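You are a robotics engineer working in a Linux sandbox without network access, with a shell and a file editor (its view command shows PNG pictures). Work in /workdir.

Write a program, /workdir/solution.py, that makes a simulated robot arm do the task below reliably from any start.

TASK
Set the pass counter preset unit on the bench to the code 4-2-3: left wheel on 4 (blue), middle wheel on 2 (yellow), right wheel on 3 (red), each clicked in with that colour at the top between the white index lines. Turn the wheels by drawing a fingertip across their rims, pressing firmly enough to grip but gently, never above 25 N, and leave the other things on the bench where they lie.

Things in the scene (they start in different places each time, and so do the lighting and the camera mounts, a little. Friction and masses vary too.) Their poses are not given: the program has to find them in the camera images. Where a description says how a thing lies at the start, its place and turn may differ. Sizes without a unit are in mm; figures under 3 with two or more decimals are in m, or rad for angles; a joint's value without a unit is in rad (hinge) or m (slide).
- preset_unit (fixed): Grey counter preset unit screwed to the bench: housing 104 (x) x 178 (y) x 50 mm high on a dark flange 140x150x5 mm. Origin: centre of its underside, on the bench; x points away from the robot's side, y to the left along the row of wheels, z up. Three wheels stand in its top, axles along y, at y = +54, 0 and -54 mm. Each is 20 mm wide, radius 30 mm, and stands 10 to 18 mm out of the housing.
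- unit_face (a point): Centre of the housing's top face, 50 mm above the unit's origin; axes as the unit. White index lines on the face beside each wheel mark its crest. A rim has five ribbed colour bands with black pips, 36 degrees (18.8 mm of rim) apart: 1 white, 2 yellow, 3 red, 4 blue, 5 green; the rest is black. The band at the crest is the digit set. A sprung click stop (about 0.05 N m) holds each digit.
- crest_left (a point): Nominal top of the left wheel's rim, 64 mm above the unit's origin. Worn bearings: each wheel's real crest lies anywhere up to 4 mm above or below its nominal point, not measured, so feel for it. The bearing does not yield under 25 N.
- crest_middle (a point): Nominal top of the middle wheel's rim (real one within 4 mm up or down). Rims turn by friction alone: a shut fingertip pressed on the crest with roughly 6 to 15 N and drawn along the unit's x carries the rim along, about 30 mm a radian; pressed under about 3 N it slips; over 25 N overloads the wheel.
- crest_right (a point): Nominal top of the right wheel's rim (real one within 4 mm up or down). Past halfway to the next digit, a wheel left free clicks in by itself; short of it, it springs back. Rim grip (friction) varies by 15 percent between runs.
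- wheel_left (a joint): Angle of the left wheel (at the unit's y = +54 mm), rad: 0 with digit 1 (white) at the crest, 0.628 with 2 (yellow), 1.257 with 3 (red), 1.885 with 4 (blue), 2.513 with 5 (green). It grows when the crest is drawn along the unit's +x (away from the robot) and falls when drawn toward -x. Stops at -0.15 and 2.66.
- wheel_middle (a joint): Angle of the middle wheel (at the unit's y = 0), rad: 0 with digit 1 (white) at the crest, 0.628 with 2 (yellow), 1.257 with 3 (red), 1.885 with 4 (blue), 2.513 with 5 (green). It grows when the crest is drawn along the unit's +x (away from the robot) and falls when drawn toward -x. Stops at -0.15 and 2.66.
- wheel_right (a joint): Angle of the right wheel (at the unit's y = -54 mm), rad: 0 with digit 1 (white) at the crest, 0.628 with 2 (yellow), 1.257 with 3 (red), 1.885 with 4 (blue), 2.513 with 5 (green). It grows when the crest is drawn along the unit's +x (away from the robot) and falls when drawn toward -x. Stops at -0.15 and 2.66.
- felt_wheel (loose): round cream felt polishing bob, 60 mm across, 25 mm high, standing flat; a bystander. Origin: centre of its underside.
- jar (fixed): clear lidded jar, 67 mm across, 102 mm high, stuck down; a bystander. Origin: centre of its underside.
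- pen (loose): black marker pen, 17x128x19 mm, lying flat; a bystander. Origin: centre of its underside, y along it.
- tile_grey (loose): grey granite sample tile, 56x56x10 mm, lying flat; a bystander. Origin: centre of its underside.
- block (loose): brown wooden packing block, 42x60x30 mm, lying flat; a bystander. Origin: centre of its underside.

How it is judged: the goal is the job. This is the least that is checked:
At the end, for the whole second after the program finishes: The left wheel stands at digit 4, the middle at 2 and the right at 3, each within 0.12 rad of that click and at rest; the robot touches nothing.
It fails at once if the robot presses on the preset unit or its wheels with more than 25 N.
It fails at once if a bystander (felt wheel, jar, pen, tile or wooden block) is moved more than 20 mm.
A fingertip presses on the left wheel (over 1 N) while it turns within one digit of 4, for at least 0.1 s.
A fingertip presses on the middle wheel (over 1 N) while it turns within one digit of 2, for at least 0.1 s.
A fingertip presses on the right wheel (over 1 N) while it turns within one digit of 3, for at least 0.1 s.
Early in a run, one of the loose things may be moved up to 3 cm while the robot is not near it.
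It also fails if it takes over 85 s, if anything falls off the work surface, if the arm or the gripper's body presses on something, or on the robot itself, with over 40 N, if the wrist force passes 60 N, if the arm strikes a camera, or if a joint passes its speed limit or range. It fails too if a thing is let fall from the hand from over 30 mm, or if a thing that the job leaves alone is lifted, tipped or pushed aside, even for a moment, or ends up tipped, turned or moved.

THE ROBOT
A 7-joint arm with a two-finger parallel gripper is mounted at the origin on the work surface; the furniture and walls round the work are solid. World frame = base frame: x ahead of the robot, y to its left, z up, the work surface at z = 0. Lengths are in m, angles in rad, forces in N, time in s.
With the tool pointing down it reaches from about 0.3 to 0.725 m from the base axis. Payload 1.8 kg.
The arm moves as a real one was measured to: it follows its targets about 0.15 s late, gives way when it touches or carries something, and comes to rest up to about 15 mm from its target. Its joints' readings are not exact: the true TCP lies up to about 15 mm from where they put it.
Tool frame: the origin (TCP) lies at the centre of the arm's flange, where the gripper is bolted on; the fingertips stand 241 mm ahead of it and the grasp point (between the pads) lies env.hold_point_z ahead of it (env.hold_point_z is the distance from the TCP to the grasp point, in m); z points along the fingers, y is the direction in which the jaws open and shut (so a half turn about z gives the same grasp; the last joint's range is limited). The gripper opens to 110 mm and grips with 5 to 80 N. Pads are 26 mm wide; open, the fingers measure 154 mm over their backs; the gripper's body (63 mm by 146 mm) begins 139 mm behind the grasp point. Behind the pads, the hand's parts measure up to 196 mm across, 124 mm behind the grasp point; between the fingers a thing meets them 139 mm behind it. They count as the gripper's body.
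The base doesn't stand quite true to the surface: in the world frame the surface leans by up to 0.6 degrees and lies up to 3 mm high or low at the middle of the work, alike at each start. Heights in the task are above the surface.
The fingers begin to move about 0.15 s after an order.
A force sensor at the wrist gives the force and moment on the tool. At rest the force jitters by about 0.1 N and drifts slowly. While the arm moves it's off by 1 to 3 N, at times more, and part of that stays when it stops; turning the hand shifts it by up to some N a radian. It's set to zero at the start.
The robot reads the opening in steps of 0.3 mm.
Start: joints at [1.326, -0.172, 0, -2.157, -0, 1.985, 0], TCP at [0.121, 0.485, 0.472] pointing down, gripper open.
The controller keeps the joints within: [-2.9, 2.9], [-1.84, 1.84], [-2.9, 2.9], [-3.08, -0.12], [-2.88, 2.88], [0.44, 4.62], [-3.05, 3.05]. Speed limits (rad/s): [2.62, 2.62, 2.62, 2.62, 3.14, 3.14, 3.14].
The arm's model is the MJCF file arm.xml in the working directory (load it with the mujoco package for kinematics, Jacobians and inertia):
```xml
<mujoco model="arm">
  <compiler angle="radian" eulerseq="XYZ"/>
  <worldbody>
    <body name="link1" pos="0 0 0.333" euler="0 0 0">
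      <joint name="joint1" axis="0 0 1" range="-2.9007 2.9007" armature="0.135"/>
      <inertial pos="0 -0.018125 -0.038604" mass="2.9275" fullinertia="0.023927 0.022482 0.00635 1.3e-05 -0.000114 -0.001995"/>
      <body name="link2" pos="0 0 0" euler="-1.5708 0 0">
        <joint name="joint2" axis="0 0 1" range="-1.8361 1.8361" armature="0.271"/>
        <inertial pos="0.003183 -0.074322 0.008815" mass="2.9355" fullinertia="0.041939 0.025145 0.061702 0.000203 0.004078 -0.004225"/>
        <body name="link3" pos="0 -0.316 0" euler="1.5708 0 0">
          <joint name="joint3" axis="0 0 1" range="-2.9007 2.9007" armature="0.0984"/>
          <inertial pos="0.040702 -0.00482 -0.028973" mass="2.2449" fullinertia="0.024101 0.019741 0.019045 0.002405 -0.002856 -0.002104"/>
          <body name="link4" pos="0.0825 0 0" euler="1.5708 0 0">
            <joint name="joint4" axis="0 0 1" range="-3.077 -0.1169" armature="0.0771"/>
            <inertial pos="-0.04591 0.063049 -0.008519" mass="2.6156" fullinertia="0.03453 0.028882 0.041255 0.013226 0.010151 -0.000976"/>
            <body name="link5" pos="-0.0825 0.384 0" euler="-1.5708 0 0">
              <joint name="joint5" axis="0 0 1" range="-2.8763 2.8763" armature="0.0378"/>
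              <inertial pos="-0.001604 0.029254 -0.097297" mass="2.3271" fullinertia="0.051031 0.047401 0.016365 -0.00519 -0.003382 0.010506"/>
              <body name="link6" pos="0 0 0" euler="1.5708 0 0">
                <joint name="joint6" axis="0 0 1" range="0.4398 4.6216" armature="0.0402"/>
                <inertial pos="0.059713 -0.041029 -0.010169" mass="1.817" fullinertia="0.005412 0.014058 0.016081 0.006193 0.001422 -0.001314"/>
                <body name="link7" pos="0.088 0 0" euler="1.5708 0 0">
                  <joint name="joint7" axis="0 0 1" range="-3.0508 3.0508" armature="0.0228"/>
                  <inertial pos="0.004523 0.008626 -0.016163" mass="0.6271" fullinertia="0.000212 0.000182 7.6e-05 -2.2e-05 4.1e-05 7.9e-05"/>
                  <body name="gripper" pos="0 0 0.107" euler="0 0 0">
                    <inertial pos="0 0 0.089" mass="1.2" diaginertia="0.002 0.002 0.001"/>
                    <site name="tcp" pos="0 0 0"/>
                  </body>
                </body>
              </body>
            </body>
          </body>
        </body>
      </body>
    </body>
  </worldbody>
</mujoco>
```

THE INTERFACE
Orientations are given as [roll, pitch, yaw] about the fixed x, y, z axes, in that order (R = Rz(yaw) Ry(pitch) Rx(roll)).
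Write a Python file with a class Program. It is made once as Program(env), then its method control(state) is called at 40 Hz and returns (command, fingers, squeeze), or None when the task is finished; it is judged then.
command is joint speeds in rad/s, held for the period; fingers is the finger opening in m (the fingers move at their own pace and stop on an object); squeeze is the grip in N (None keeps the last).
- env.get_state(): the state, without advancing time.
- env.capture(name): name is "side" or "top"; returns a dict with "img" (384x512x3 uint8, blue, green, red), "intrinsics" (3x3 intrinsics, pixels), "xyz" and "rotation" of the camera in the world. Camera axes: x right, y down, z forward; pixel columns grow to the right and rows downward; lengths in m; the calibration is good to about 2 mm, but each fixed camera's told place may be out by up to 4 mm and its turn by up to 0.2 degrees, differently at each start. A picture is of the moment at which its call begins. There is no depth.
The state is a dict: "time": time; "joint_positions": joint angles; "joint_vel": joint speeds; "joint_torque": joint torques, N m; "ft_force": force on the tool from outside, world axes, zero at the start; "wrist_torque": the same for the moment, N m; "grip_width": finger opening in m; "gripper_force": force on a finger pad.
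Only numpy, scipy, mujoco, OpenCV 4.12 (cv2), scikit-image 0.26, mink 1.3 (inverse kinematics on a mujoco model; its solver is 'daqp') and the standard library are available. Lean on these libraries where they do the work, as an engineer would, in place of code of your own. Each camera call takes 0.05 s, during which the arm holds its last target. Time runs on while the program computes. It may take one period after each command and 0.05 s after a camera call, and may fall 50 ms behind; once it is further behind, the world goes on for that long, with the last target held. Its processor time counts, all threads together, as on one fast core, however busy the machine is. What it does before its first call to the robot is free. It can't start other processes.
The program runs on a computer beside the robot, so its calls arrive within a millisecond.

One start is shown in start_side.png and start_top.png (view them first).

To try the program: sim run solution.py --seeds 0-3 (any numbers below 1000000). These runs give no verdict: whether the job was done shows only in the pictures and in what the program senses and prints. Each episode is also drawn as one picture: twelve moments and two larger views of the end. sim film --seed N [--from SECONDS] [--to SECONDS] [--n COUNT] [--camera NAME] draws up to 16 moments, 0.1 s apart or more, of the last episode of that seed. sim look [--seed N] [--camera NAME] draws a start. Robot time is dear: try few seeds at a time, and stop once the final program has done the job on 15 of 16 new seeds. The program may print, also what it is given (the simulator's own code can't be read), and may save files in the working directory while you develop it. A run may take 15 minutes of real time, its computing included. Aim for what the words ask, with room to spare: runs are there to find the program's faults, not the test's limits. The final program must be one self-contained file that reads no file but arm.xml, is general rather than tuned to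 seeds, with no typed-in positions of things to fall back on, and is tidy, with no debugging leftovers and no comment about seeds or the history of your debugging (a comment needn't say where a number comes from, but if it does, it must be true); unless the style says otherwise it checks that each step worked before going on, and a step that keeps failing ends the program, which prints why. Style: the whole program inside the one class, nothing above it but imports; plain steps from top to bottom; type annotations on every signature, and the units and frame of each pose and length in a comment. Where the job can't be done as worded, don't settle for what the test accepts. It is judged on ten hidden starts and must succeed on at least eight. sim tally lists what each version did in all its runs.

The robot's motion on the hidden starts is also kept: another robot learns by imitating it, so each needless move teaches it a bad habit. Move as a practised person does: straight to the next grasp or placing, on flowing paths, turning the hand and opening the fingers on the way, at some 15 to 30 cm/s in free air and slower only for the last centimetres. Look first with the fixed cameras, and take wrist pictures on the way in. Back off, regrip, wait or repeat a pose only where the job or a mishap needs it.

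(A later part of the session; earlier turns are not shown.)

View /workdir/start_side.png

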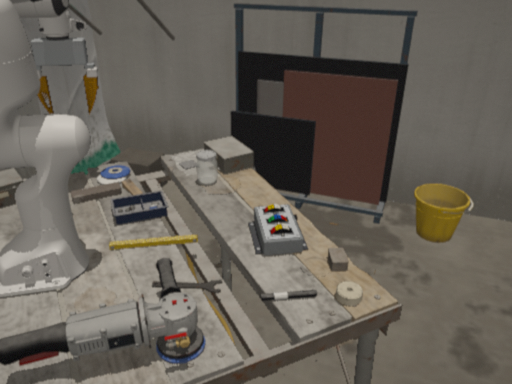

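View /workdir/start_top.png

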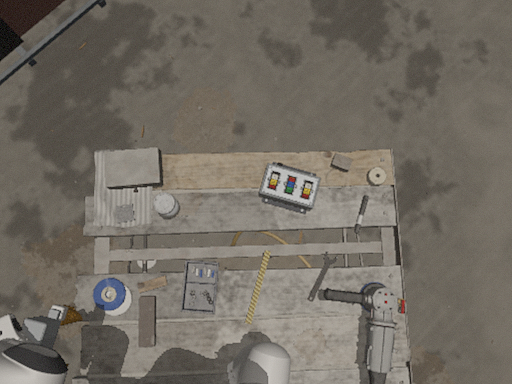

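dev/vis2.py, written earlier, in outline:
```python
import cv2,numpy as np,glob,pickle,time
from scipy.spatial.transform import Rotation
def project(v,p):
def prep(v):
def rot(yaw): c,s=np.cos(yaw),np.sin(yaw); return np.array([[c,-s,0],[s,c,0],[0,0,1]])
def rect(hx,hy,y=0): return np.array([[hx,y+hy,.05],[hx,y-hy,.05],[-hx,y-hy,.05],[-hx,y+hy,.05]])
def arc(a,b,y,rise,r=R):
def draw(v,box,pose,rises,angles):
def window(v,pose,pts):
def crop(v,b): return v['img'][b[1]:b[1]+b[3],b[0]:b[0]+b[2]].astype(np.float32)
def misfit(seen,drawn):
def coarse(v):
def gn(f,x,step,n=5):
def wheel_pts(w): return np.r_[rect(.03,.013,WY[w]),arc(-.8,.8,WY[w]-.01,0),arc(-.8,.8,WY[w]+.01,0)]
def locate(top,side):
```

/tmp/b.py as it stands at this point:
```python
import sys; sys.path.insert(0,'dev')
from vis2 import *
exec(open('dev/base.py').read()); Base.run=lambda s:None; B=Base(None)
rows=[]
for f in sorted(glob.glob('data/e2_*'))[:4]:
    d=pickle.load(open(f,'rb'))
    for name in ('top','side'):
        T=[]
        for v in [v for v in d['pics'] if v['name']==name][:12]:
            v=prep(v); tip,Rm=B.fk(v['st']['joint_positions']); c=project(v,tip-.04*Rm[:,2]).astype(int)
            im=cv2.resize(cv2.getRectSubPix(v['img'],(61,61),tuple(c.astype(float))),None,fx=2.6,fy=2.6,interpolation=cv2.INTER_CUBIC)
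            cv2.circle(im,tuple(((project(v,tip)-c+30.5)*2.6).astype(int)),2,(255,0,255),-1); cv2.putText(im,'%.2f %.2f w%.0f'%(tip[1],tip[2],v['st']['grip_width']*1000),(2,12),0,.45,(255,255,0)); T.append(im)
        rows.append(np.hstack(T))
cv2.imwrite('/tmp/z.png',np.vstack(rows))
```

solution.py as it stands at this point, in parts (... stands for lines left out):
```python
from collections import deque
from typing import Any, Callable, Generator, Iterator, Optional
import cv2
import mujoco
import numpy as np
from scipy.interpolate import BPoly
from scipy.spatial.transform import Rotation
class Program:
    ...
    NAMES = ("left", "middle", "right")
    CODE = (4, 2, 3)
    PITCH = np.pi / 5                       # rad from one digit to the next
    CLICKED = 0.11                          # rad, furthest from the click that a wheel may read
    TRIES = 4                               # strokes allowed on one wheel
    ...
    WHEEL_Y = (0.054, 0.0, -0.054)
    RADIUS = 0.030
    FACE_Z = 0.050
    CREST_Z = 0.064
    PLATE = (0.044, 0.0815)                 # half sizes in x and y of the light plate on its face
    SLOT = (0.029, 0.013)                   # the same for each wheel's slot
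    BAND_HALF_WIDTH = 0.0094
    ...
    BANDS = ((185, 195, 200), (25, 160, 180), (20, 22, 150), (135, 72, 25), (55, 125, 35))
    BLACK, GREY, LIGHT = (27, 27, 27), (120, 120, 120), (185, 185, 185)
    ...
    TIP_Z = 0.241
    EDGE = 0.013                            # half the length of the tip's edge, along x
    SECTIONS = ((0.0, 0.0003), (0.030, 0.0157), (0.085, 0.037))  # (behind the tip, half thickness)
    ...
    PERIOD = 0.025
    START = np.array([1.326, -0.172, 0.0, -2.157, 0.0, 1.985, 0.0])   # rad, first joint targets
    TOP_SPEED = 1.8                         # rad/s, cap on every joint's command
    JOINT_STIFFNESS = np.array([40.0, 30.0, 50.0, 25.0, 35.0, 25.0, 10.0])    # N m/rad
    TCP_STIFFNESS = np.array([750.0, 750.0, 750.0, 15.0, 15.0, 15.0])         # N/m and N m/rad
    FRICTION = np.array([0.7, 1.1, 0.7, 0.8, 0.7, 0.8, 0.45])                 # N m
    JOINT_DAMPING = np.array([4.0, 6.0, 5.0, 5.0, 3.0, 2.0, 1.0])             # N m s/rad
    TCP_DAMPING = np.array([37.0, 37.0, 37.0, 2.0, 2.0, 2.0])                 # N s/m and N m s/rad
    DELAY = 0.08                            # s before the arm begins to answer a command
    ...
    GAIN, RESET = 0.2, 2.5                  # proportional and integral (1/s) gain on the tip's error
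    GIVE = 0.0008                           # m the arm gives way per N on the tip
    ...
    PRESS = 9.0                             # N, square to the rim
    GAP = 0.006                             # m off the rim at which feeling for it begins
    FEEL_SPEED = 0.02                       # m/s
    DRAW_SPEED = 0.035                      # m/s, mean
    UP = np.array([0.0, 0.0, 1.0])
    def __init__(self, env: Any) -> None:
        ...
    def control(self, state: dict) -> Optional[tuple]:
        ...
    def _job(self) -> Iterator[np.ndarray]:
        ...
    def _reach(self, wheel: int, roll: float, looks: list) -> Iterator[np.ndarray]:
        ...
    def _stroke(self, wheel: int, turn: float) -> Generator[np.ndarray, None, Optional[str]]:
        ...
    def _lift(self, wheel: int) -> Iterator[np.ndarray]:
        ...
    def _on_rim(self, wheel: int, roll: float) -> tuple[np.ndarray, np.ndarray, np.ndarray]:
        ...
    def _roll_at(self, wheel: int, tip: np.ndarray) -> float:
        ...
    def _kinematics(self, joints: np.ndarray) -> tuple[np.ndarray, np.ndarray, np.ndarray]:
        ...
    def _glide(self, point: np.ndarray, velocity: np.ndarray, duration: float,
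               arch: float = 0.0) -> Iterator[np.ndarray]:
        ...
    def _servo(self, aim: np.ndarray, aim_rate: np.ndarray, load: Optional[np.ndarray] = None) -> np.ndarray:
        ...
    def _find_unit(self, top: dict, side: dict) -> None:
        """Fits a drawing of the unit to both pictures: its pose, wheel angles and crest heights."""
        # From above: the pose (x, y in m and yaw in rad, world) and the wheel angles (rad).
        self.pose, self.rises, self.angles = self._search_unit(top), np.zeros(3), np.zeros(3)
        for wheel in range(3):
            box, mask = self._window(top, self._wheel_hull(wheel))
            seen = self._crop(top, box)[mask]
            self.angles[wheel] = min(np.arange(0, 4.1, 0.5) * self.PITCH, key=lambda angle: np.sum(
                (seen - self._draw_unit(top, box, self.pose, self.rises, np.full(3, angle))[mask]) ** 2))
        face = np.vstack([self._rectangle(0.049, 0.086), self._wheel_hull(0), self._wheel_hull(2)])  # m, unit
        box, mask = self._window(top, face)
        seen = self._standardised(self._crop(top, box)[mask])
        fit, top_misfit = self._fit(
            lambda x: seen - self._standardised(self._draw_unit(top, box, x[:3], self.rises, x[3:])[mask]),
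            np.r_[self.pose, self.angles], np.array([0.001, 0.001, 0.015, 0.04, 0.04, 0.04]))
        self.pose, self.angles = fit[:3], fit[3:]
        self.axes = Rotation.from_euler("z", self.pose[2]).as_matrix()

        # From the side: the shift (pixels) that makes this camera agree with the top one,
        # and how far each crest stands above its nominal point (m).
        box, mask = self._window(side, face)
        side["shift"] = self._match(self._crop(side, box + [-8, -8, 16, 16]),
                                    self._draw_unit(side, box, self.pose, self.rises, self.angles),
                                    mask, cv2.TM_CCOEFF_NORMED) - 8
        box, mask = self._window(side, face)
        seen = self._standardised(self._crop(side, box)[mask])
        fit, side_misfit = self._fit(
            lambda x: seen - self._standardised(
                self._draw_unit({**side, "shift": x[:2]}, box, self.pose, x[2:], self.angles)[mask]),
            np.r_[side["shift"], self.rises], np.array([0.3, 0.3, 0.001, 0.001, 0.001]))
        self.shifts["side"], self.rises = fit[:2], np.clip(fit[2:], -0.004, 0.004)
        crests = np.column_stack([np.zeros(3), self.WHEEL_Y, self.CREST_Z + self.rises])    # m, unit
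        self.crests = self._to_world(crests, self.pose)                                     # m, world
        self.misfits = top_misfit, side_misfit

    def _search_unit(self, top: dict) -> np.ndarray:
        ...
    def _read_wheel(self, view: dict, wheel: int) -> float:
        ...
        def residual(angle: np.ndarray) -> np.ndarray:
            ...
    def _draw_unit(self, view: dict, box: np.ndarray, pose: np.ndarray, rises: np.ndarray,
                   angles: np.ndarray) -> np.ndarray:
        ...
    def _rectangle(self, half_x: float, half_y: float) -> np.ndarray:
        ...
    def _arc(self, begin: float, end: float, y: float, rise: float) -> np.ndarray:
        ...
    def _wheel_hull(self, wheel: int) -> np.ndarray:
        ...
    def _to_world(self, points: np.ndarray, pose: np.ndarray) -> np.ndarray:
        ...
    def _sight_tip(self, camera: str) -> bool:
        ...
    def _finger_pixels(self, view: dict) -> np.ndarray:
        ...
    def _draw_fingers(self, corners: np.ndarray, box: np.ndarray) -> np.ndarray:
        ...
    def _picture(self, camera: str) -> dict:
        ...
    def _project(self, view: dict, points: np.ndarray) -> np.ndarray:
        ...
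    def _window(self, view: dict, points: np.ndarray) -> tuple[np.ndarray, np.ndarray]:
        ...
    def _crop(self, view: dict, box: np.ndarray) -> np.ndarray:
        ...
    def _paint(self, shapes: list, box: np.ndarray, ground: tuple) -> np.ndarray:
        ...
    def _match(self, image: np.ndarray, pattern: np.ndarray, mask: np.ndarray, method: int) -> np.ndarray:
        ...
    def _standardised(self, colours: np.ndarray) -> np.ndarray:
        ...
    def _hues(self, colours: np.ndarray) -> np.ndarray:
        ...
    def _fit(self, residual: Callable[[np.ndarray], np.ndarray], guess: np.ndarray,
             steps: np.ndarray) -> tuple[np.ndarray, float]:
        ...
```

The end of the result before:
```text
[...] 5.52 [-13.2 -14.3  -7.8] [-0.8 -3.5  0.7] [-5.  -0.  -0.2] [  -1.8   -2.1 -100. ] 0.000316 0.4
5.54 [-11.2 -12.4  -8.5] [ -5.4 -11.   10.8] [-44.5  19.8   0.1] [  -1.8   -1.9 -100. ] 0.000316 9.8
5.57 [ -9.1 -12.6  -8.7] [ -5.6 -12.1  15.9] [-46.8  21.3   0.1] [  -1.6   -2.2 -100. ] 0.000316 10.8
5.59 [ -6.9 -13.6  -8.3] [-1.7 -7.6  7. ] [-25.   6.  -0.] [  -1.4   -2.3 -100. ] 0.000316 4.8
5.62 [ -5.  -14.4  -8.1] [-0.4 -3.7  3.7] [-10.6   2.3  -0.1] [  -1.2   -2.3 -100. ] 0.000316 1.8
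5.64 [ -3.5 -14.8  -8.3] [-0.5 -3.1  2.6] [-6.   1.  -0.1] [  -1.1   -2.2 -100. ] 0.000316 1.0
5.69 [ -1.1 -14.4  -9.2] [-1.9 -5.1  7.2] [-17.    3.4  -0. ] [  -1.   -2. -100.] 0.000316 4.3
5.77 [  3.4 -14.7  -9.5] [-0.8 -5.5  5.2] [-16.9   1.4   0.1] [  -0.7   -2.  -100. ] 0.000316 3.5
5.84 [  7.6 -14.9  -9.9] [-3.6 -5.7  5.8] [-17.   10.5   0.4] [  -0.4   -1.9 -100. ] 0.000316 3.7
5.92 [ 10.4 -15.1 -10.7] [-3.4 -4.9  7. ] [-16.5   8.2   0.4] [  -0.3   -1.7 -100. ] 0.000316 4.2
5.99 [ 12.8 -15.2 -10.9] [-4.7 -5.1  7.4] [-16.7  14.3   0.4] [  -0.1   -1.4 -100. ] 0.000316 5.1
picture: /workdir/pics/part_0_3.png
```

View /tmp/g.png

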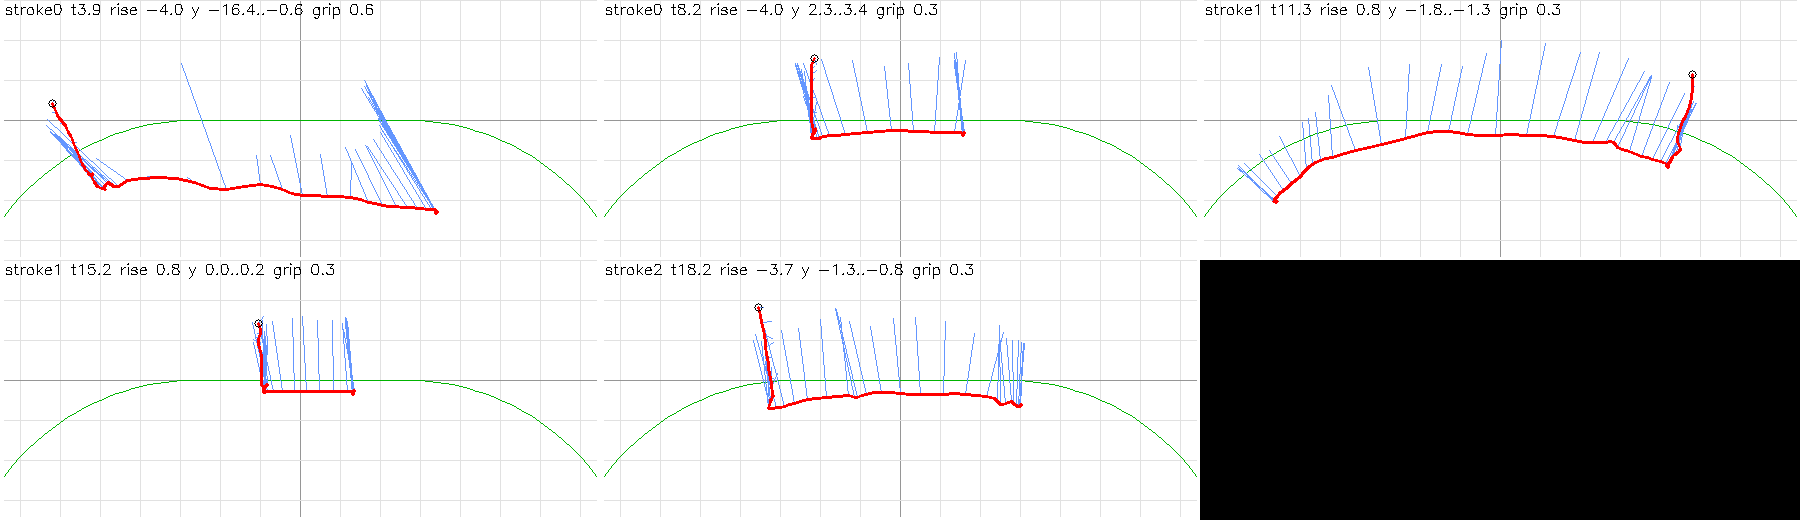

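```bash
cd /workdir; cat > dev/e3.py <<'E'

_W=Program
class Program(_W):
    def _job(s):
        top, side = s._picture("top"), s._picture("side")
        yield np.zeros(7)
        s._find_unit(top, side)
        yield np.zeros(7)
        s.aim = np.append(s.tip, np.arctan2(s.tool[1, 0], s.tool[0, 0])); s.aim_rate = np.zeros(4)
        looks = [(0.06, "top"), (0.12, "side"), (0.78, "side")]
        C=s.crests.copy()
        for w,x,y in [(0,0,0),(0,-9,0),(0,-14,0),(0,-18,0),(0,9,0),(0,14,0),(0,18,0),(0,0,6),(0,0,9),(0,0,-6),(0,0,-9)]:
            s.crests[w]=C[w]+y*1e-3*s.axes[:,1]
            roll=s._roll_at(w,s.crests[w]+x*1e-3*s.axes[:,0])
            yield from s._reach(w,roll,looks); looks=[]
            s.tag='stroke0'; p,n,_=s._on_rim(w,roll)
            while s.force@n<1.5: yield s._servo(s.aim+s.aim_rate*s.PERIOD*.5,s.aim_rate*.5)
            s.trail.clear(); r=s._roll_at(w,s.tip); p,n,_=s._on_rim(w,r)
            for f in np.r_[np.linspace(2,10,45),np.linspace(10,2,8)]: yield s._servo(np.append(p,s.pose[2]),np.zeros(4),f*n)
            yield from s._lift(w)
        s.crests=C
        for w,k in [(1,-.6),(1,-.7),(1,.8),(1,.7),(2,1.65),(2,-1.7),(2,1.75),(2,-1.8)]:
            a=s.angles[w]; yield from s._reach(w,-k*s.PITCH/2,[]); yield from s._stroke(w,k*s.PITCH); yield from s._lift(w)
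            s.angles[w]=s._read_wheel(s._picture('side'),w); s.say('  asked',k,'from %.2f to %.2f'%(a/s.PITCH+1,s.angles[w]/s.PITCH+1))
        yield from s._glide(s.aim[:3] + 0.06 * s.UP, np.zeros(3), 0.8)
E
cat solution.py dev/wrap.py dev/e3.py > dev/run_e3.py; sim run dev/run_e3.py --seeds 2; python dev/xz.py w 1; python - <<'E'
import sys; sys.path[:0]=['dev','.']
from vis2 import *
np.set_printoptions(precision=1,suppress=True,linewidth=200)
d=pickle.load(open(sorted(glob.glob('data/w_*'))[-1],'rb')); Rz=rot(d['pose'][2]); segs=[]
for l in d['log']:
    if l['tag']=='stroke0':
        if not segs or l['time']-segs[-1][-1]['time']>.3: segs.append([])
        segs[-1].append(l)
for s in segs:
    P=np.array([(l['tip']-d['crests'][0])@Rz*1e3 for l in s]); F=np.array([np.linalg.norm(l['F']) for l in s]); g=np.array([l['gripper_force'] for l in s])
    i0=np.argmax(g>0); print('touch',P[i0],' '.join('| F%.1f g%.1f x%.1f z%.1f'%(F[i],g[i],P[i,0],P[i,2]) for i in [np.argmax(F>f) for f in (3,5,7,8.5)]))
E
```

View /tmp/g.png

```text
seed 2: stopped at 85.00 s: out of time (85.0 s, 0.19 s of it while the program computed)
  peaks (forces smoothed over 0.04 s; joint_speed as a share of its limit): {'wrist_N': 1.21, 'joint_speed': 0.31}
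  printed:
    unit [ 0.55 -0.05 -0.25] digits [1.86 4.95 0.98] rise [-4.   -3.42 -0.26]
     sight top True t 0.64 offset [-4.19 -0.15 -0.95]
     sight side True t 0.79 offset [-5.68  0.12 -3.59]
     sight side True t 3.24 offset [-2.47  5.83 -2.01]
seed 2 drawn, picture: /workdir/pics/film_42_2.png
1 run
touch [-27.8  -0.9  -4. ] | F3.4 g1.5 x-26.4 z-6.7 | F5.2 g2.4 x-25.8 z-7.5 | F7.2 g3.5 x-25.3 z-8.3 | F8.8 g4.3 x-24.6 z-8.6
touch [-11.1   2.9  -0. ] | F3.0 g1.9 x-11.0 z-0.8 | F5.8 g2.9 x-10.8 z-1.5 | F7.0 g3.6 x-10.9 z-1.9 | F8.6 g4.5 x-11.1 z-2.3
```

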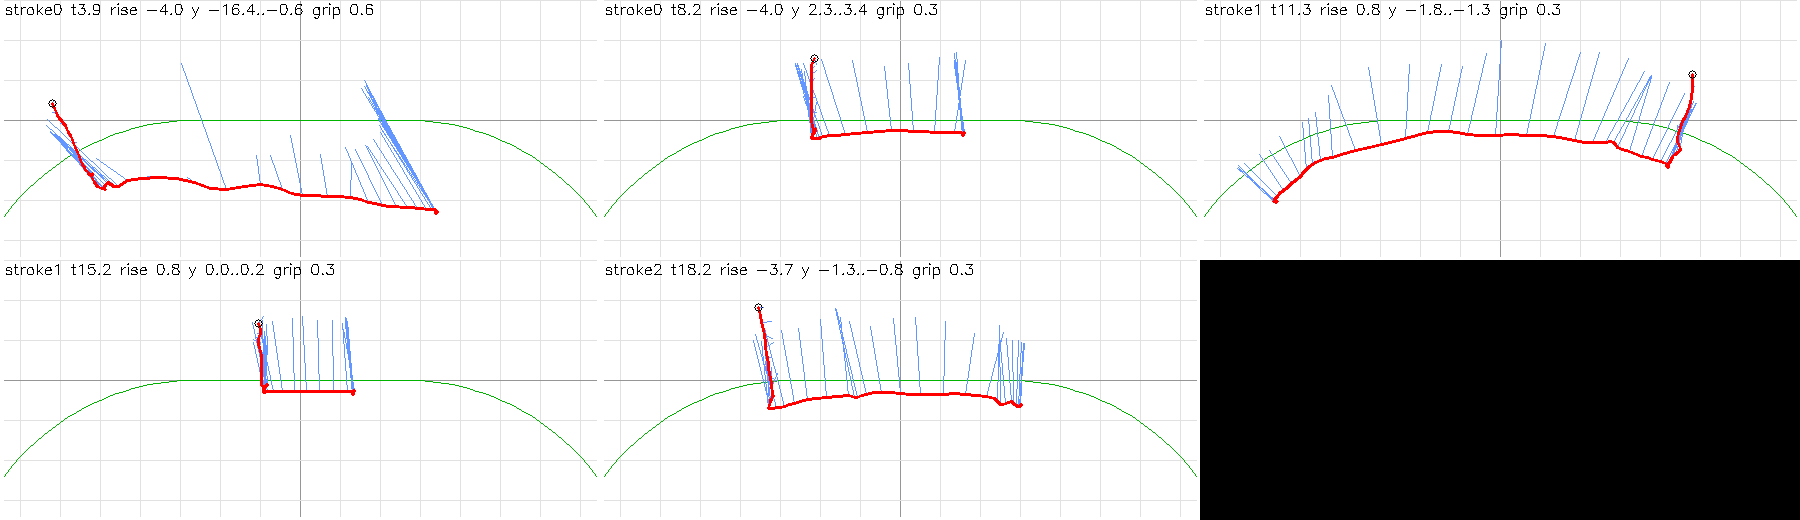

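```bash
cd /workdir; sed -i 's/while s.force@n<1.5: yield s._servo(s.aim+s.aim_rate\*s.PERIOD\*.5,s.aim_rate\*.5)/v=s.aim_rate*.6\n            for i in range(80):\n                if s.force@n>1.5: break\n                yield s._servo(s.aim+v*s.PERIOD,v)/' dev/e3.py
cat solution.py dev/wrap.py dev/e3.py > dev/run_e3.py; sim run dev/run_e3.py --seeds 2; python dev/xz.py w 1; python - <<'E'
import sys; sys.path[:0]=['dev','.']
from vis2 import *
np.set_printoptions(precision=1,suppress=True,linewidth=200)
d=pickle.load(open(sorted(glob.glob('data/w_*'))[-1],'rb')); Rz=rot(d['pose'][2]); segs=[]
for l in d['log']:
    if l['tag']=='stroke0':
        if not segs or l['time']-segs[-1][-1]['time']>.3: segs.append([])
        segs[-1].append(l)
for s in segs:
    P=np.array([(l['tip']-d['crests'][0])@Rz*1e3 for l in s]); F=np.array([np.linalg.norm(l['F']) for l in s]); g=np.array([l['gripper_force'] for l in s])
    i0=np.argmax(g>0); print('touch',P[i0],' '.join('| F%.1f g%.1f x%.1f z%.1f'%(F[i],g[i],P[i,0],P[i,2]) for i in [np.argmax(F>f) for f in (3,5,7,8.5)]))
E
```

View /tmp/g.png

```text
seed 2: ran (61.88 s, 0.25 s of it while the program computed)
  peaks (forces smoothed over 0.04 s; joint_speed as a share of its limit): {'wrist_N': 11.22, 'joint_speed': 0.31}
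  printed:
    unit [ 0.55 -0.05 -0.25] digits [1.86 4.95 0.98] rise [-4.   -3.42 -0.26]
     sight top True t 0.64 offset [-4.19 -0.15 -0.95]
     sight side True t 0.79 offset [-5.68  0.12 -3.59]
     sight side True t 3.24 offset [-2.47  5.83 -2.01]
     read 1 t 38.24 err 1.433
      asked -0.6 from 4.95 to 4.28
     read 1 t 40.97 err 0.623
      asked -0.7 from 4.28 to 2.99
     read 1 t 43.67 err 1.252
      asked 0.8 from 2.99 to 3.99
     read 1 t 46.42 err 1.869
      asked 0.7 from 3.99 to 4.97
     read 2 t 49.84 err -0.016
      asked 1.65 from 0.98 to 2.97
     read 2 t 53.12 err -1.281
      asked -1.7 from 2.97 to 0.96
     read 2 t 56.37 err -0.014
      asked 1.75 from 0.96 to 2.98
     read 2 t 59.67 err -1.276
      asked -1.8 from 2.98 to 0.97
seed 2 drawn, picture: /workdir/pics/film_43_2.png
1 run
touch [ 0.8 -0.6  2.6] | F3.0 g1.5 x1.0 z1.7 | F5.1 g2.4 x0.7 z1.2 | F7.1 g3.4 x0.7 z0.9 | F8.6 g4.1 x0.6 z0.6
touch [-9.3 -0.1  2.6] | F3.0 g1.5 x-9.4 z1.6 | F5.0 g2.4 x-9.4 z1.1 | F7.2 g3.6 x-9.5 z0.5 | F8.6 g4.3 x-9.6 z0.2
touch [-14.1  -0.    2.8] | F3.4 g1.6 x-14.1 z1.0 | F5.1 g2.4 x-14.2 z0.4 | F7.1 g3.4 x-14.3 z-0.2 | F8.6 g4.2 x-14.4 z-0.7
touch [-18.7  -0.2   2.1] | F3.1 g1.4 x-18.5 z-0.0 | F5.1 g2.6 x-18.4 z-0.9 | F7.0 g3.5 x-18.4 z-1.6 | F8.6 g4.4 x-18.4 z-2.2
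touch [10.  -0.6  2.3] | F3.4 g1.6 x10.3 z1.4 | F5.0 g2.5 x10.0 z0.8 | F7.1 g3.6 x9.9 z0.3 | F8.6 g4.4 x9.9 z-0.1
touch [14.4 -0.2  2.5] | F3.1 g1.1 x14.7 z1.0 | F5.1 g2.3 x14.4 z0.1 | F7.0 g3.3 x14.4 z-0.5 | F8.5 g4.1 x14.4 z-1.0
touch [18.7  0.1  1.9] | F3.1 g1.3 x18.3 z-0.2 | F5.1 g2.3 x18.1 z-1.1 | F7.2 g3.2 x18.0 z-1.8 | F8.7 g4.0 x18.0 z-2.4
touch [-0.8  6.3  2.7] | F3.2 g2.0 x-0.7 z1.1 | F5.1 g2.7 x-0.8 z0.7 | F7.1 g3.5 x-0.9 z0.2 | F8.7 g4.1 x-0.9 z-0.1
touch [-0.3  9.   2.6] | F3.0 g1.1 x-0.1 z-0.2 | F5.2 g2.0 x-0.2 z-2.7 | F7.1 g3.0 x-0.2 z-5.6 | F1.2 g0.0 x-0.2 z6.1
touch [ 0.3 -6.8  2.6] | F3.3 g1.6 x0.4 z1.7 | F5.1 g2.5 x0.2 z1.2 | F7.2 g3.5 x0.1 z0.9 | F8.7 g4.3 x0.1 z0.6
touch [-0.3 -8.9  2.5] | F3.3 g1.4 x-0.1 z1.8 | F5.0 g2.1 x-0.4 z1.4 | F7.1 g3.3 x-0.5 z0.9 | F8.6 g4.0 x-0.5 z0.7
```

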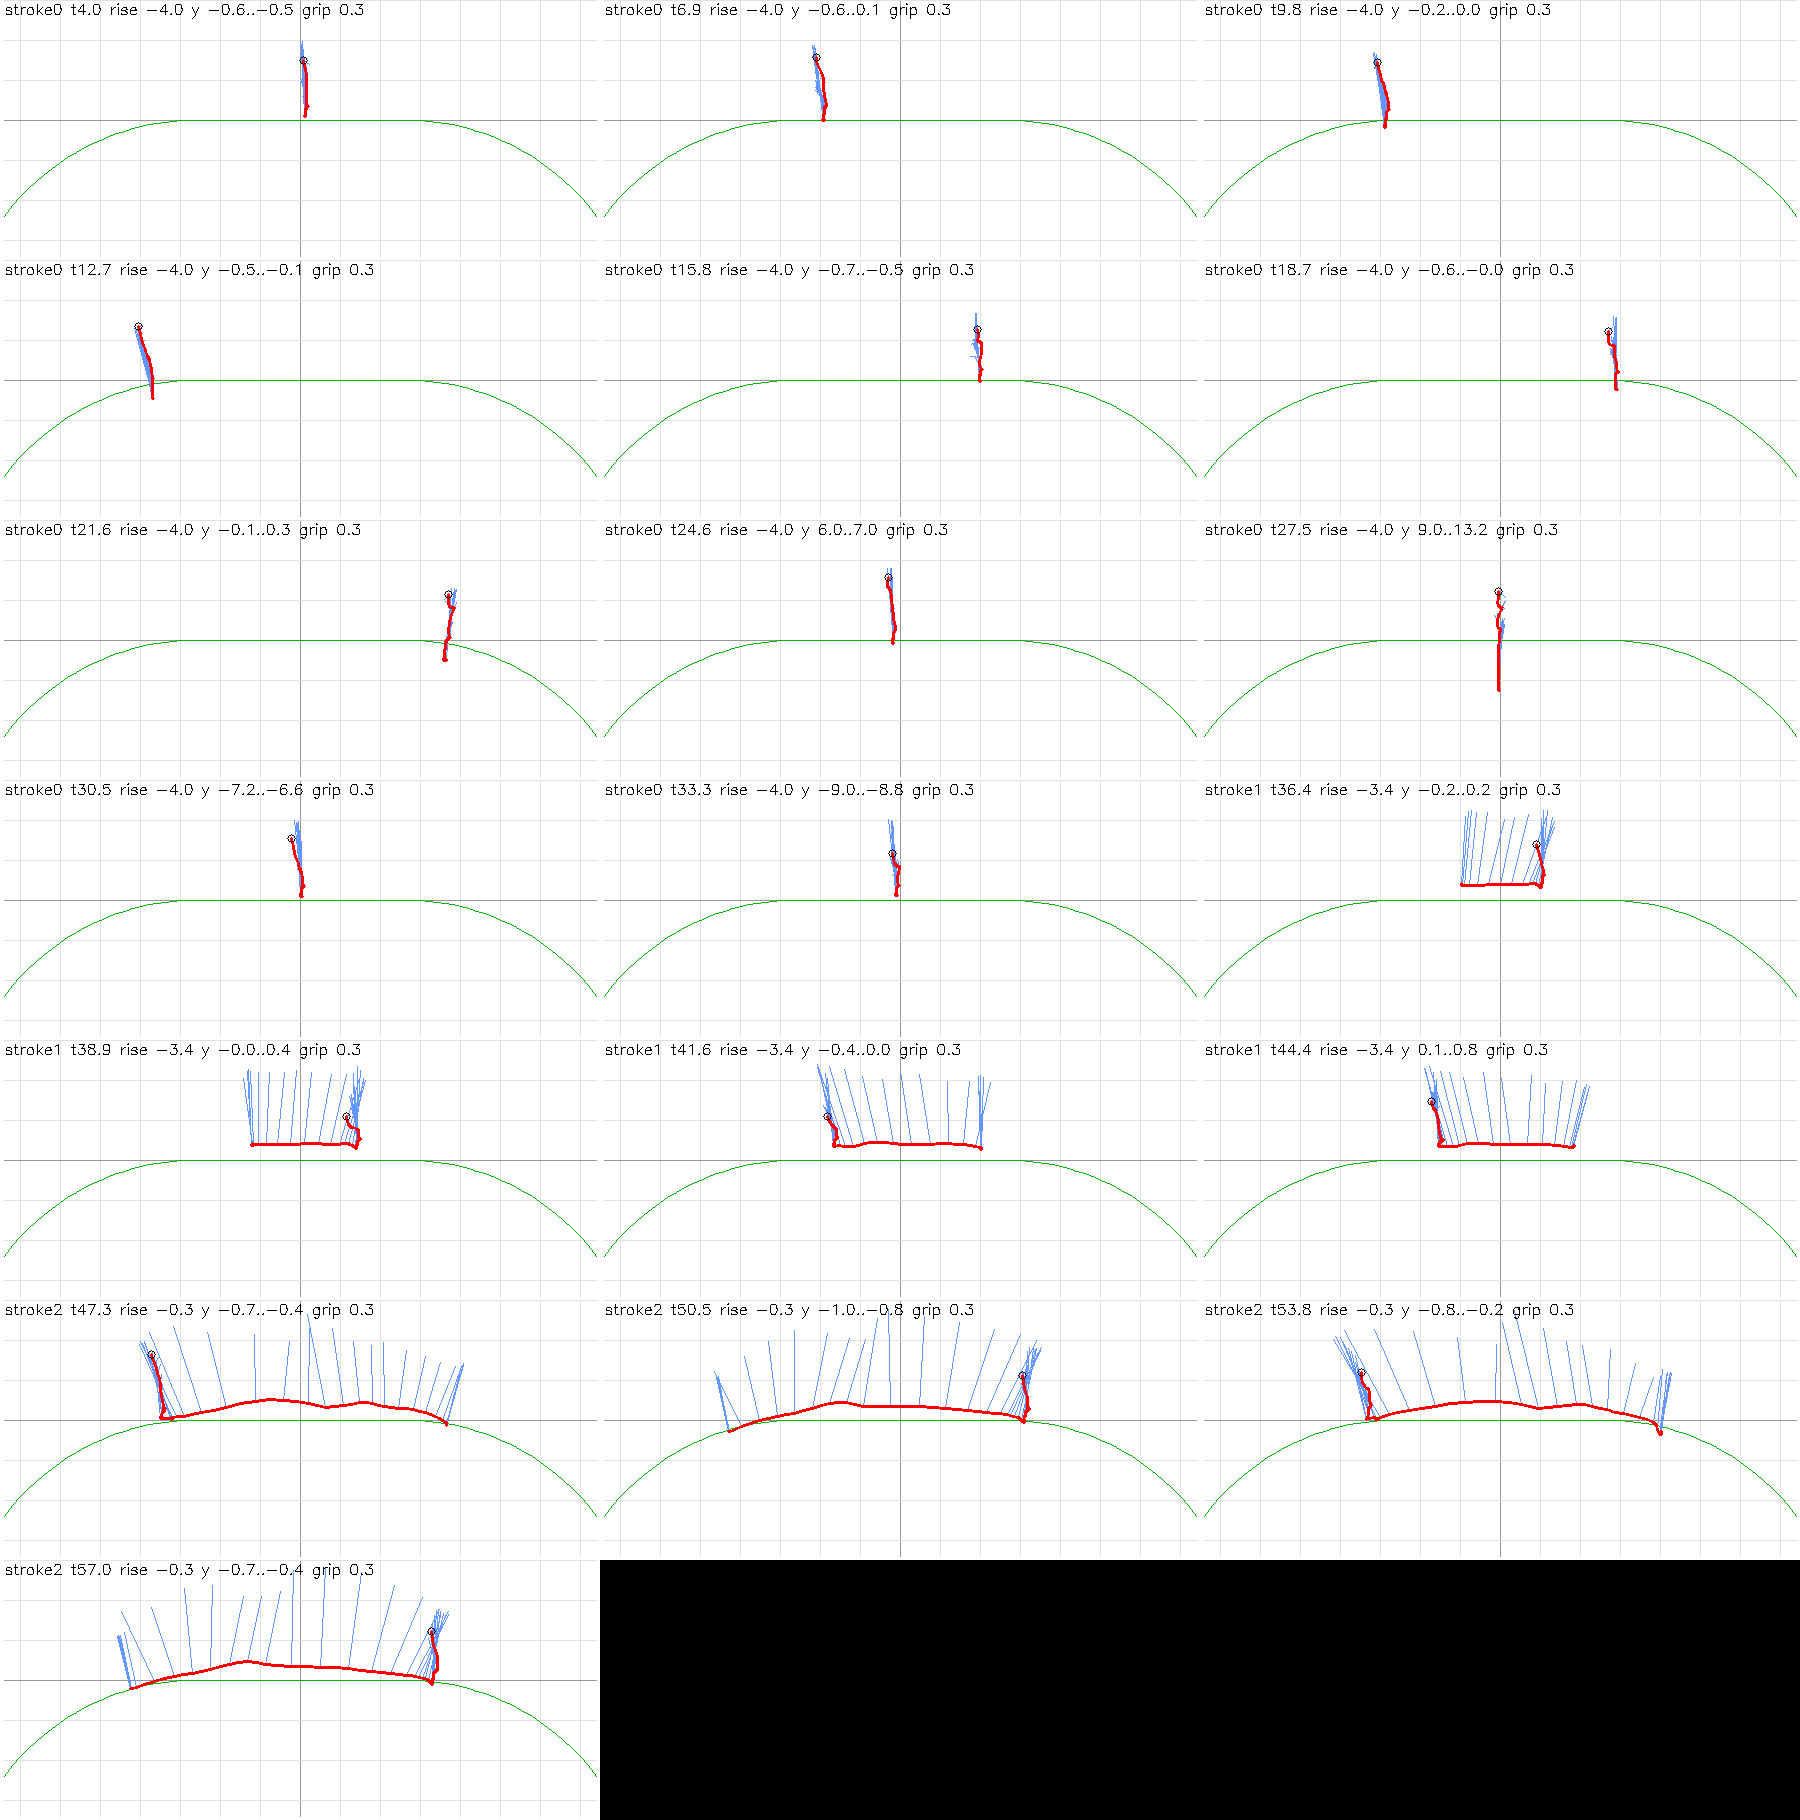

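```bash
cd /workdir; cat > dev/e4.py <<'E'

_W=Program
class Program(_W):
    def control(s,st): s.g=st['gripper_force']; return super().control(st)
    def feel(s,v):
        for i in range(110):
            if s.g>.15 or np.linalg.norm(s.force)>3.5: break
            yield s._servo(s.aim+np.append(v,0)*s.PERIOD,np.append(v,0))
        s.tag='hit'; p=s.tip.copy(); s.hits.append(s.now); s.trail.clear(); s.aim[:3]=s.tip; s.aim_rate=np.zeros(4); return p
    def _job(s):
        top, side = s._picture("top"), s._picture("side")
        yield np.zeros(7)
        s._find_unit(top, side)
        yield np.zeros(7)
        s.aim = np.append(s.tip, np.arctan2(s.tool[1, 0], s.tool[0, 0])); s.aim_rate = np.zeros(4)
        looks = [(0.06, "top"), (0.12, "side"), (0.78, "side")]; ey=s.axes[:,1]; U=s.UP; s.hits=[]; Z=[]; Y=[]
        for w in range(3):
            yield from s._reach(w,0,looks); looks=[]
            p=yield from s.feel(-.012*U); Z.append((p-s.crests[w])[2]*1e3)
            yield from s._lift(w)
            if w==0:
                c=s.crests[0]+U*Z[0]*1e-3
                for sg in (1,-1):
                    yield from s._glide(c+sg*.022*ey+.008*U,-.02*U,.7)
                    yield from s._glide(c+sg*.020*ey-.004*U,-sg*.012*ey,.6)
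                    p=yield from s.feel(-sg*.012*ey); Y.append(((p-c)@ey*1e3,(p-c)[2]*1e3))
                    yield from s._glide(c+sg*.02*ey+.01*U,.02*U,.6)
        s.say('Z',np.array(Z),'Y',np.array(Y).ravel(),'yerr %.1f'%(-(Y[0][0]+Y[1][0])/2)); s.ev.append(s.hits)
E
cat solution.py dev/wrap.py dev/e4.py > dev/run_e4.py; mkdir -p data/old; mv data/w_* data/old/; sim run dev/run_e4.py --seeds 0-7 | grep -v -e drawn -e peaks -e printed; mkdir -p data/cal; mv data/w_* data/cal/
```

```text
seed 0: ran (13.93 s, 0.18 s of it while the program computed)
    unit [0.57 0.04 0.  ] digits [2.   5.   2.01] rise [-0.01 -1.03  2.19]
     sight top True t 0.63 offset [-2.76 -0.76 -1.32]
     sight side True t 0.76 offset [-3.68 -0.65 -1.64]
     sight side True t 3.03 offset [-2.9   3.24 -1.71]
    Z [3.65 3.47 3.54] Y [  9.91  -3.58 -17.61  -4.58] yerr 3.8
seed 1: ran (13.94 s, 0.19 s of it while the program computed)
    unit [0.56 0.07 0.27] digits [1.   4.31 1.87] rise [-2.27 -1.18 -4.  ]
     sight top True t 0.64 offset [-8.5   1.44 -0.01]
     sight side True t 0.74 offset [-10.33   1.63  -0.4 ]
     sight side True t 2.92 offset [-6.27 10.57 -2.1 ]
    Z [2.91 3.09 1.85] Y [ 13.76  -4.63 -14.52  -4.93] yerr 0.4
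seed 2: ran (14.22 s, 0.19 s of it while the program computed)
    unit [ 0.55 -0.05 -0.25] digits [1.86 4.95 0.98] rise [-4.   -3.42 -0.26]
     sight top True t 0.64 offset [-4.19 -0.15 -0.95]
     sight side True t 0.79 offset [-5.68  0.12 -3.59]
     sight side True t 3.24 offset [-2.47  5.83 -2.01]
    Z [2.16 3.59 3.96] Y [ 11.28  -3.51 -16.08  -4.26] yerr 2.4
seed 3: ran (14.97 s, 0.19 s of it while the program computed)
    unit [ 0.59 -0.01  0.07] digits [0.99 4.36 1.41] rise [-4.    0.81 -3.66]
     sight top True t 0.64 offset [-7.96 -3.28 -5.  ]
     sight side True t 0.79 offset [-7.05 -3.39 -4.96]
     sight side True t 3.22 offset [-5.51  5.22 -4.83]
    Z [0.17 0.18 0.08] Y [ 14.76  -4.47 -13.01  -4.34] yerr -0.9
seed 4: ran (13.82 s, 0.2 s of it while the program computed)
    unit [ 0.48  0.04 -0.15] digits [1.93 4.01 1.97] rise [-3.66  1.76 -0.53]
     sight top True t 0.62 offset [-8.45 -0.46 -2.05]
     sight side True t 0.75 offset [-11.68  -0.18  -2.6 ]
     sight side True t 2.88 offset [-6.94  9.14 -1.88]
    Z [2.78 3.09 2.83] Y [18.32 -5.12 -9.15 -4.02] yerr -4.6
seed 5: ran (14.63 s, 0.18 s of it while the program computed)
    unit [ 0.62  0.02 -0.06] digits [0.98 3.96 1.38] rise [-4.  -4.   2.6]
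     sight top True t 0.63 offset [-6.52 -1.1  -2.43]
     sight side True t 0.78 offset [-9.27 -0.97 -2.07]
     sight side True t 3.23 offset [-5.35  9.45 -3.3 ]
    Z [1.03 1.14 2.32] Y [ 16.67  -5.17 -11.14  -3.87] yerr -2.8
seed 6: ran (14.42 s, 0.19 s of it while the program computed)
    unit [ 0.56 -0.04 -0.07] digits [1.93 4.99 1.9 ] rise [-3.11  0.01 -4.  ]
     sight top True t 0.64 offset [-8.02 -1.88 -3.56]
     sight side True t 0.79 offset [-6.99 -1.95 -3.95]
     sight side True t 3.24 offset [-4.13  6.14 -2.97]
    Z [2.62 2.49 2.33] Y [ 14.53  -5.12 -13.89  -4.45] yerr -0.3
seed 7: ran (13.82 s, 0.17 s of it while the program computed)
    unit [ 0.55 -0.01 -0.41] digits [1.02 4.99 0.99] rise [ 0.3   0.55 -2.13]
     sight top True t 0.64 offset [-7.3  -1.19 -2.62]
     sight side True t 0.77 offset [-7.08 -1.32 -1.13]
     sight side True t 3.14 offset [-4.11  6.37 -1.64]
    Z [4.56 4.13 4.27] Y [ 12.14  -3.57 -14.77  -4.  ] yerr 1.3
8 run
```

```bash
cd /workdir; cat > dev/cal.py <<'E'
import sys; sys.path[:0]=['dev','.']
import numpy as np,pickle,glob,cv2,importlib
from solution import Program
np.set_printoptions(precision=2,suppress=True,linewidth=220)
class Fake:
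    def get_state(s): return s.v['st']
    def capture(s,n): return s.v
def load(P=Program,pat='data/cal/w_*'):
    for f in sorted(glob.glob(pat)):
        d=pickle.load(open(f,'rb')); e=Fake(); p=P(e); V=[]
        for v in d['pics'][:2]: e.v=v; V.append(p._picture(v['name']))
        p._find_unit(*V); yield d,e,p
def hits(d):
    t=np.array([l['time'] for l in d['log']]); return [d['log'][np.argmin(abs(t-h))]['joint_positions'] for h in d['ev'][-1]]
if __name__=='__main__':
  T=[]
  for d,e,p in load():
    out=[]
    for v in d['pics'][2:]:
        p.offsets=np.zeros(7); e.v=v; p._sight_tip(v['name']); out.append(np.r_[p.sight[0],p.sight[1]])
        vv=p._picture(v['name']); c=p._project(vv,p._kinematics(vv['joints'])[0]); box=np.r_[c.astype(int)-22,45,45]
        im=cv2.resize(p._crop(vv,box),None,fx=5,fy=5,interpolation=cv2.INTER_CUBIC).clip(0,255).astype(np.uint8)
        cv2.polylines(im,[cv2.convexHull(((p._finger_pixels(vv)+p.sight[0]-box[:2]+.4)*5).astype(np.int32))],True,(255,0,255)); T.append(im)
    H=hits(d); E=[(p._kinematics(q)[0]-p.crests[w])@p.axes*1e3 for q,w in zip(H,(0,0,0,1,2))]
    ty=-(E[1][1]+E[2][1])/2; tz=-np.array([E[0][2],E[3][2],E[4][2]])
    # pixel shift that the true y,z offsets would give, x chosen to match the column
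    vv=p._picture('side'); c=p.crests[0]; J=np.array([(p._project(vv,c+a*1e-3)-p._project(vv,c)) for a in p.axes.T]).T
    r=[]
    for o in out[2:]:
        x=(o[0]-J[0,1]*ty-J[0,2]*tz.mean())/J[0,0]; r.append(o[1]-J[1]@[x,ty,tz.mean()])
    print(p.pose,'true y %.1f z'%ty,tz,*out,'row resid',np.array(r),'shift',p.shifts['side'],p.rises*1e3)
  cv2.imwrite('/tmp/z.png',np.vstack([np.hstack(T[i:i+8]) for i in range(0,len(T),8)]))
E
sed -i 's/np.clip(fit\[2:\], -0.004, 0.004)/fit[2:]/' solution.py; OMP_NUM_THREADS=1 python dev/cal.py
```

View /tmp/z.png

```text
[ 0.55 -0.05 -0.25] true y 8.3 z [-4.74 -5.58 -5.94] [0.19 1.79 0.13] [-1.86  1.65  0.17] [-1.57 -0.53  0.05] [-1.73 -1.15  0.23] row resid [-0.86 -1.51] shift [-1.6  -1.34] [-4.57 -3.42 -0.26]
[0.57 0.04 0.  ] true y 7.6 z [-5.36 -5.17 -5.24] [0.49 1.17 0.13] [-1.42  0.58  0.2 ] [-1.28  0.32  0.07] [-1.98  3.95  0.18] row resid [-0.28  3.19] shift [-1.57  0.52] [-0.01 -1.03  2.19]
[0.56 0.07 0.27] true y 13.4 z [-4.98 -5.18 -4.81] [-0.72  3.84  0.13] [-4.04  0.44  0.19] [-4.12  0.25  0.08] [-3.67  2.98  0.16] row resid [-0.18  2.73] shift [2.63 1.04] [-2.27 -1.18 -4.85]
[ 0.59 -0.01  0.07] true y 5.4 z [-5.86 -5.13 -5.05] [2.14 3.17 0.12] [-1.56  2.3   0.18] [-1.73  0.87  0.07] [-1.73  0.27  0.18] row resid [-0.11 -0.71] shift [0.01 0.39] [-4.76  0.81 -3.66]
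[ 0.48  0.04 -0.15] true y 4.8 z [-4.52 -4.86 -4.6 ] [0.48 3.72 0.14] [-4.71  1.23  0.18] [-3.61 -0.53  0.06] [-4.27  3.88  0.15] row resid [-1.52  2.82] shift [1.05 0.14] [-3.66  1.76 -0.53]
[ 0.62  0.02 -0.06] true y 7.3 z [-5.4  -6.09 -5.68] [0.78 2.75 0.14] [-3.69  1.06  0.18] [-2.84  0.4   0.14] [-2.88  0.52  0.2 ] row resid [-0.59 -0.48] shift [-0.42 -0.88] [-4.98 -5.59  2.6 ]
[ 0.56 -0.04 -0.07] true y 6.3 z [-5.58 -5.45 -5.48] [1.17 3.35 0.16] [-1.63  1.68  0.2 ] [-1.7  -0.04  0.05] [-2.31  3.54  0.19] row resid [-0.82  2.64] shift [ 0.07 -1.36] [-3.11  0.01 -4.19]
[ 0.55 -0.01 -0.41] true y 6.4 z [-6.15 -5.71 -5.84] [0.88 3.13 0.16] [-2.19  0.71  0.21] [-2.03  0.07  0.09] [-2.3  -0.01  0.17] row resid [-0.67 -0.74] shift [-1.66 -0.19] [ 0.3   0.55 -2.13]
```

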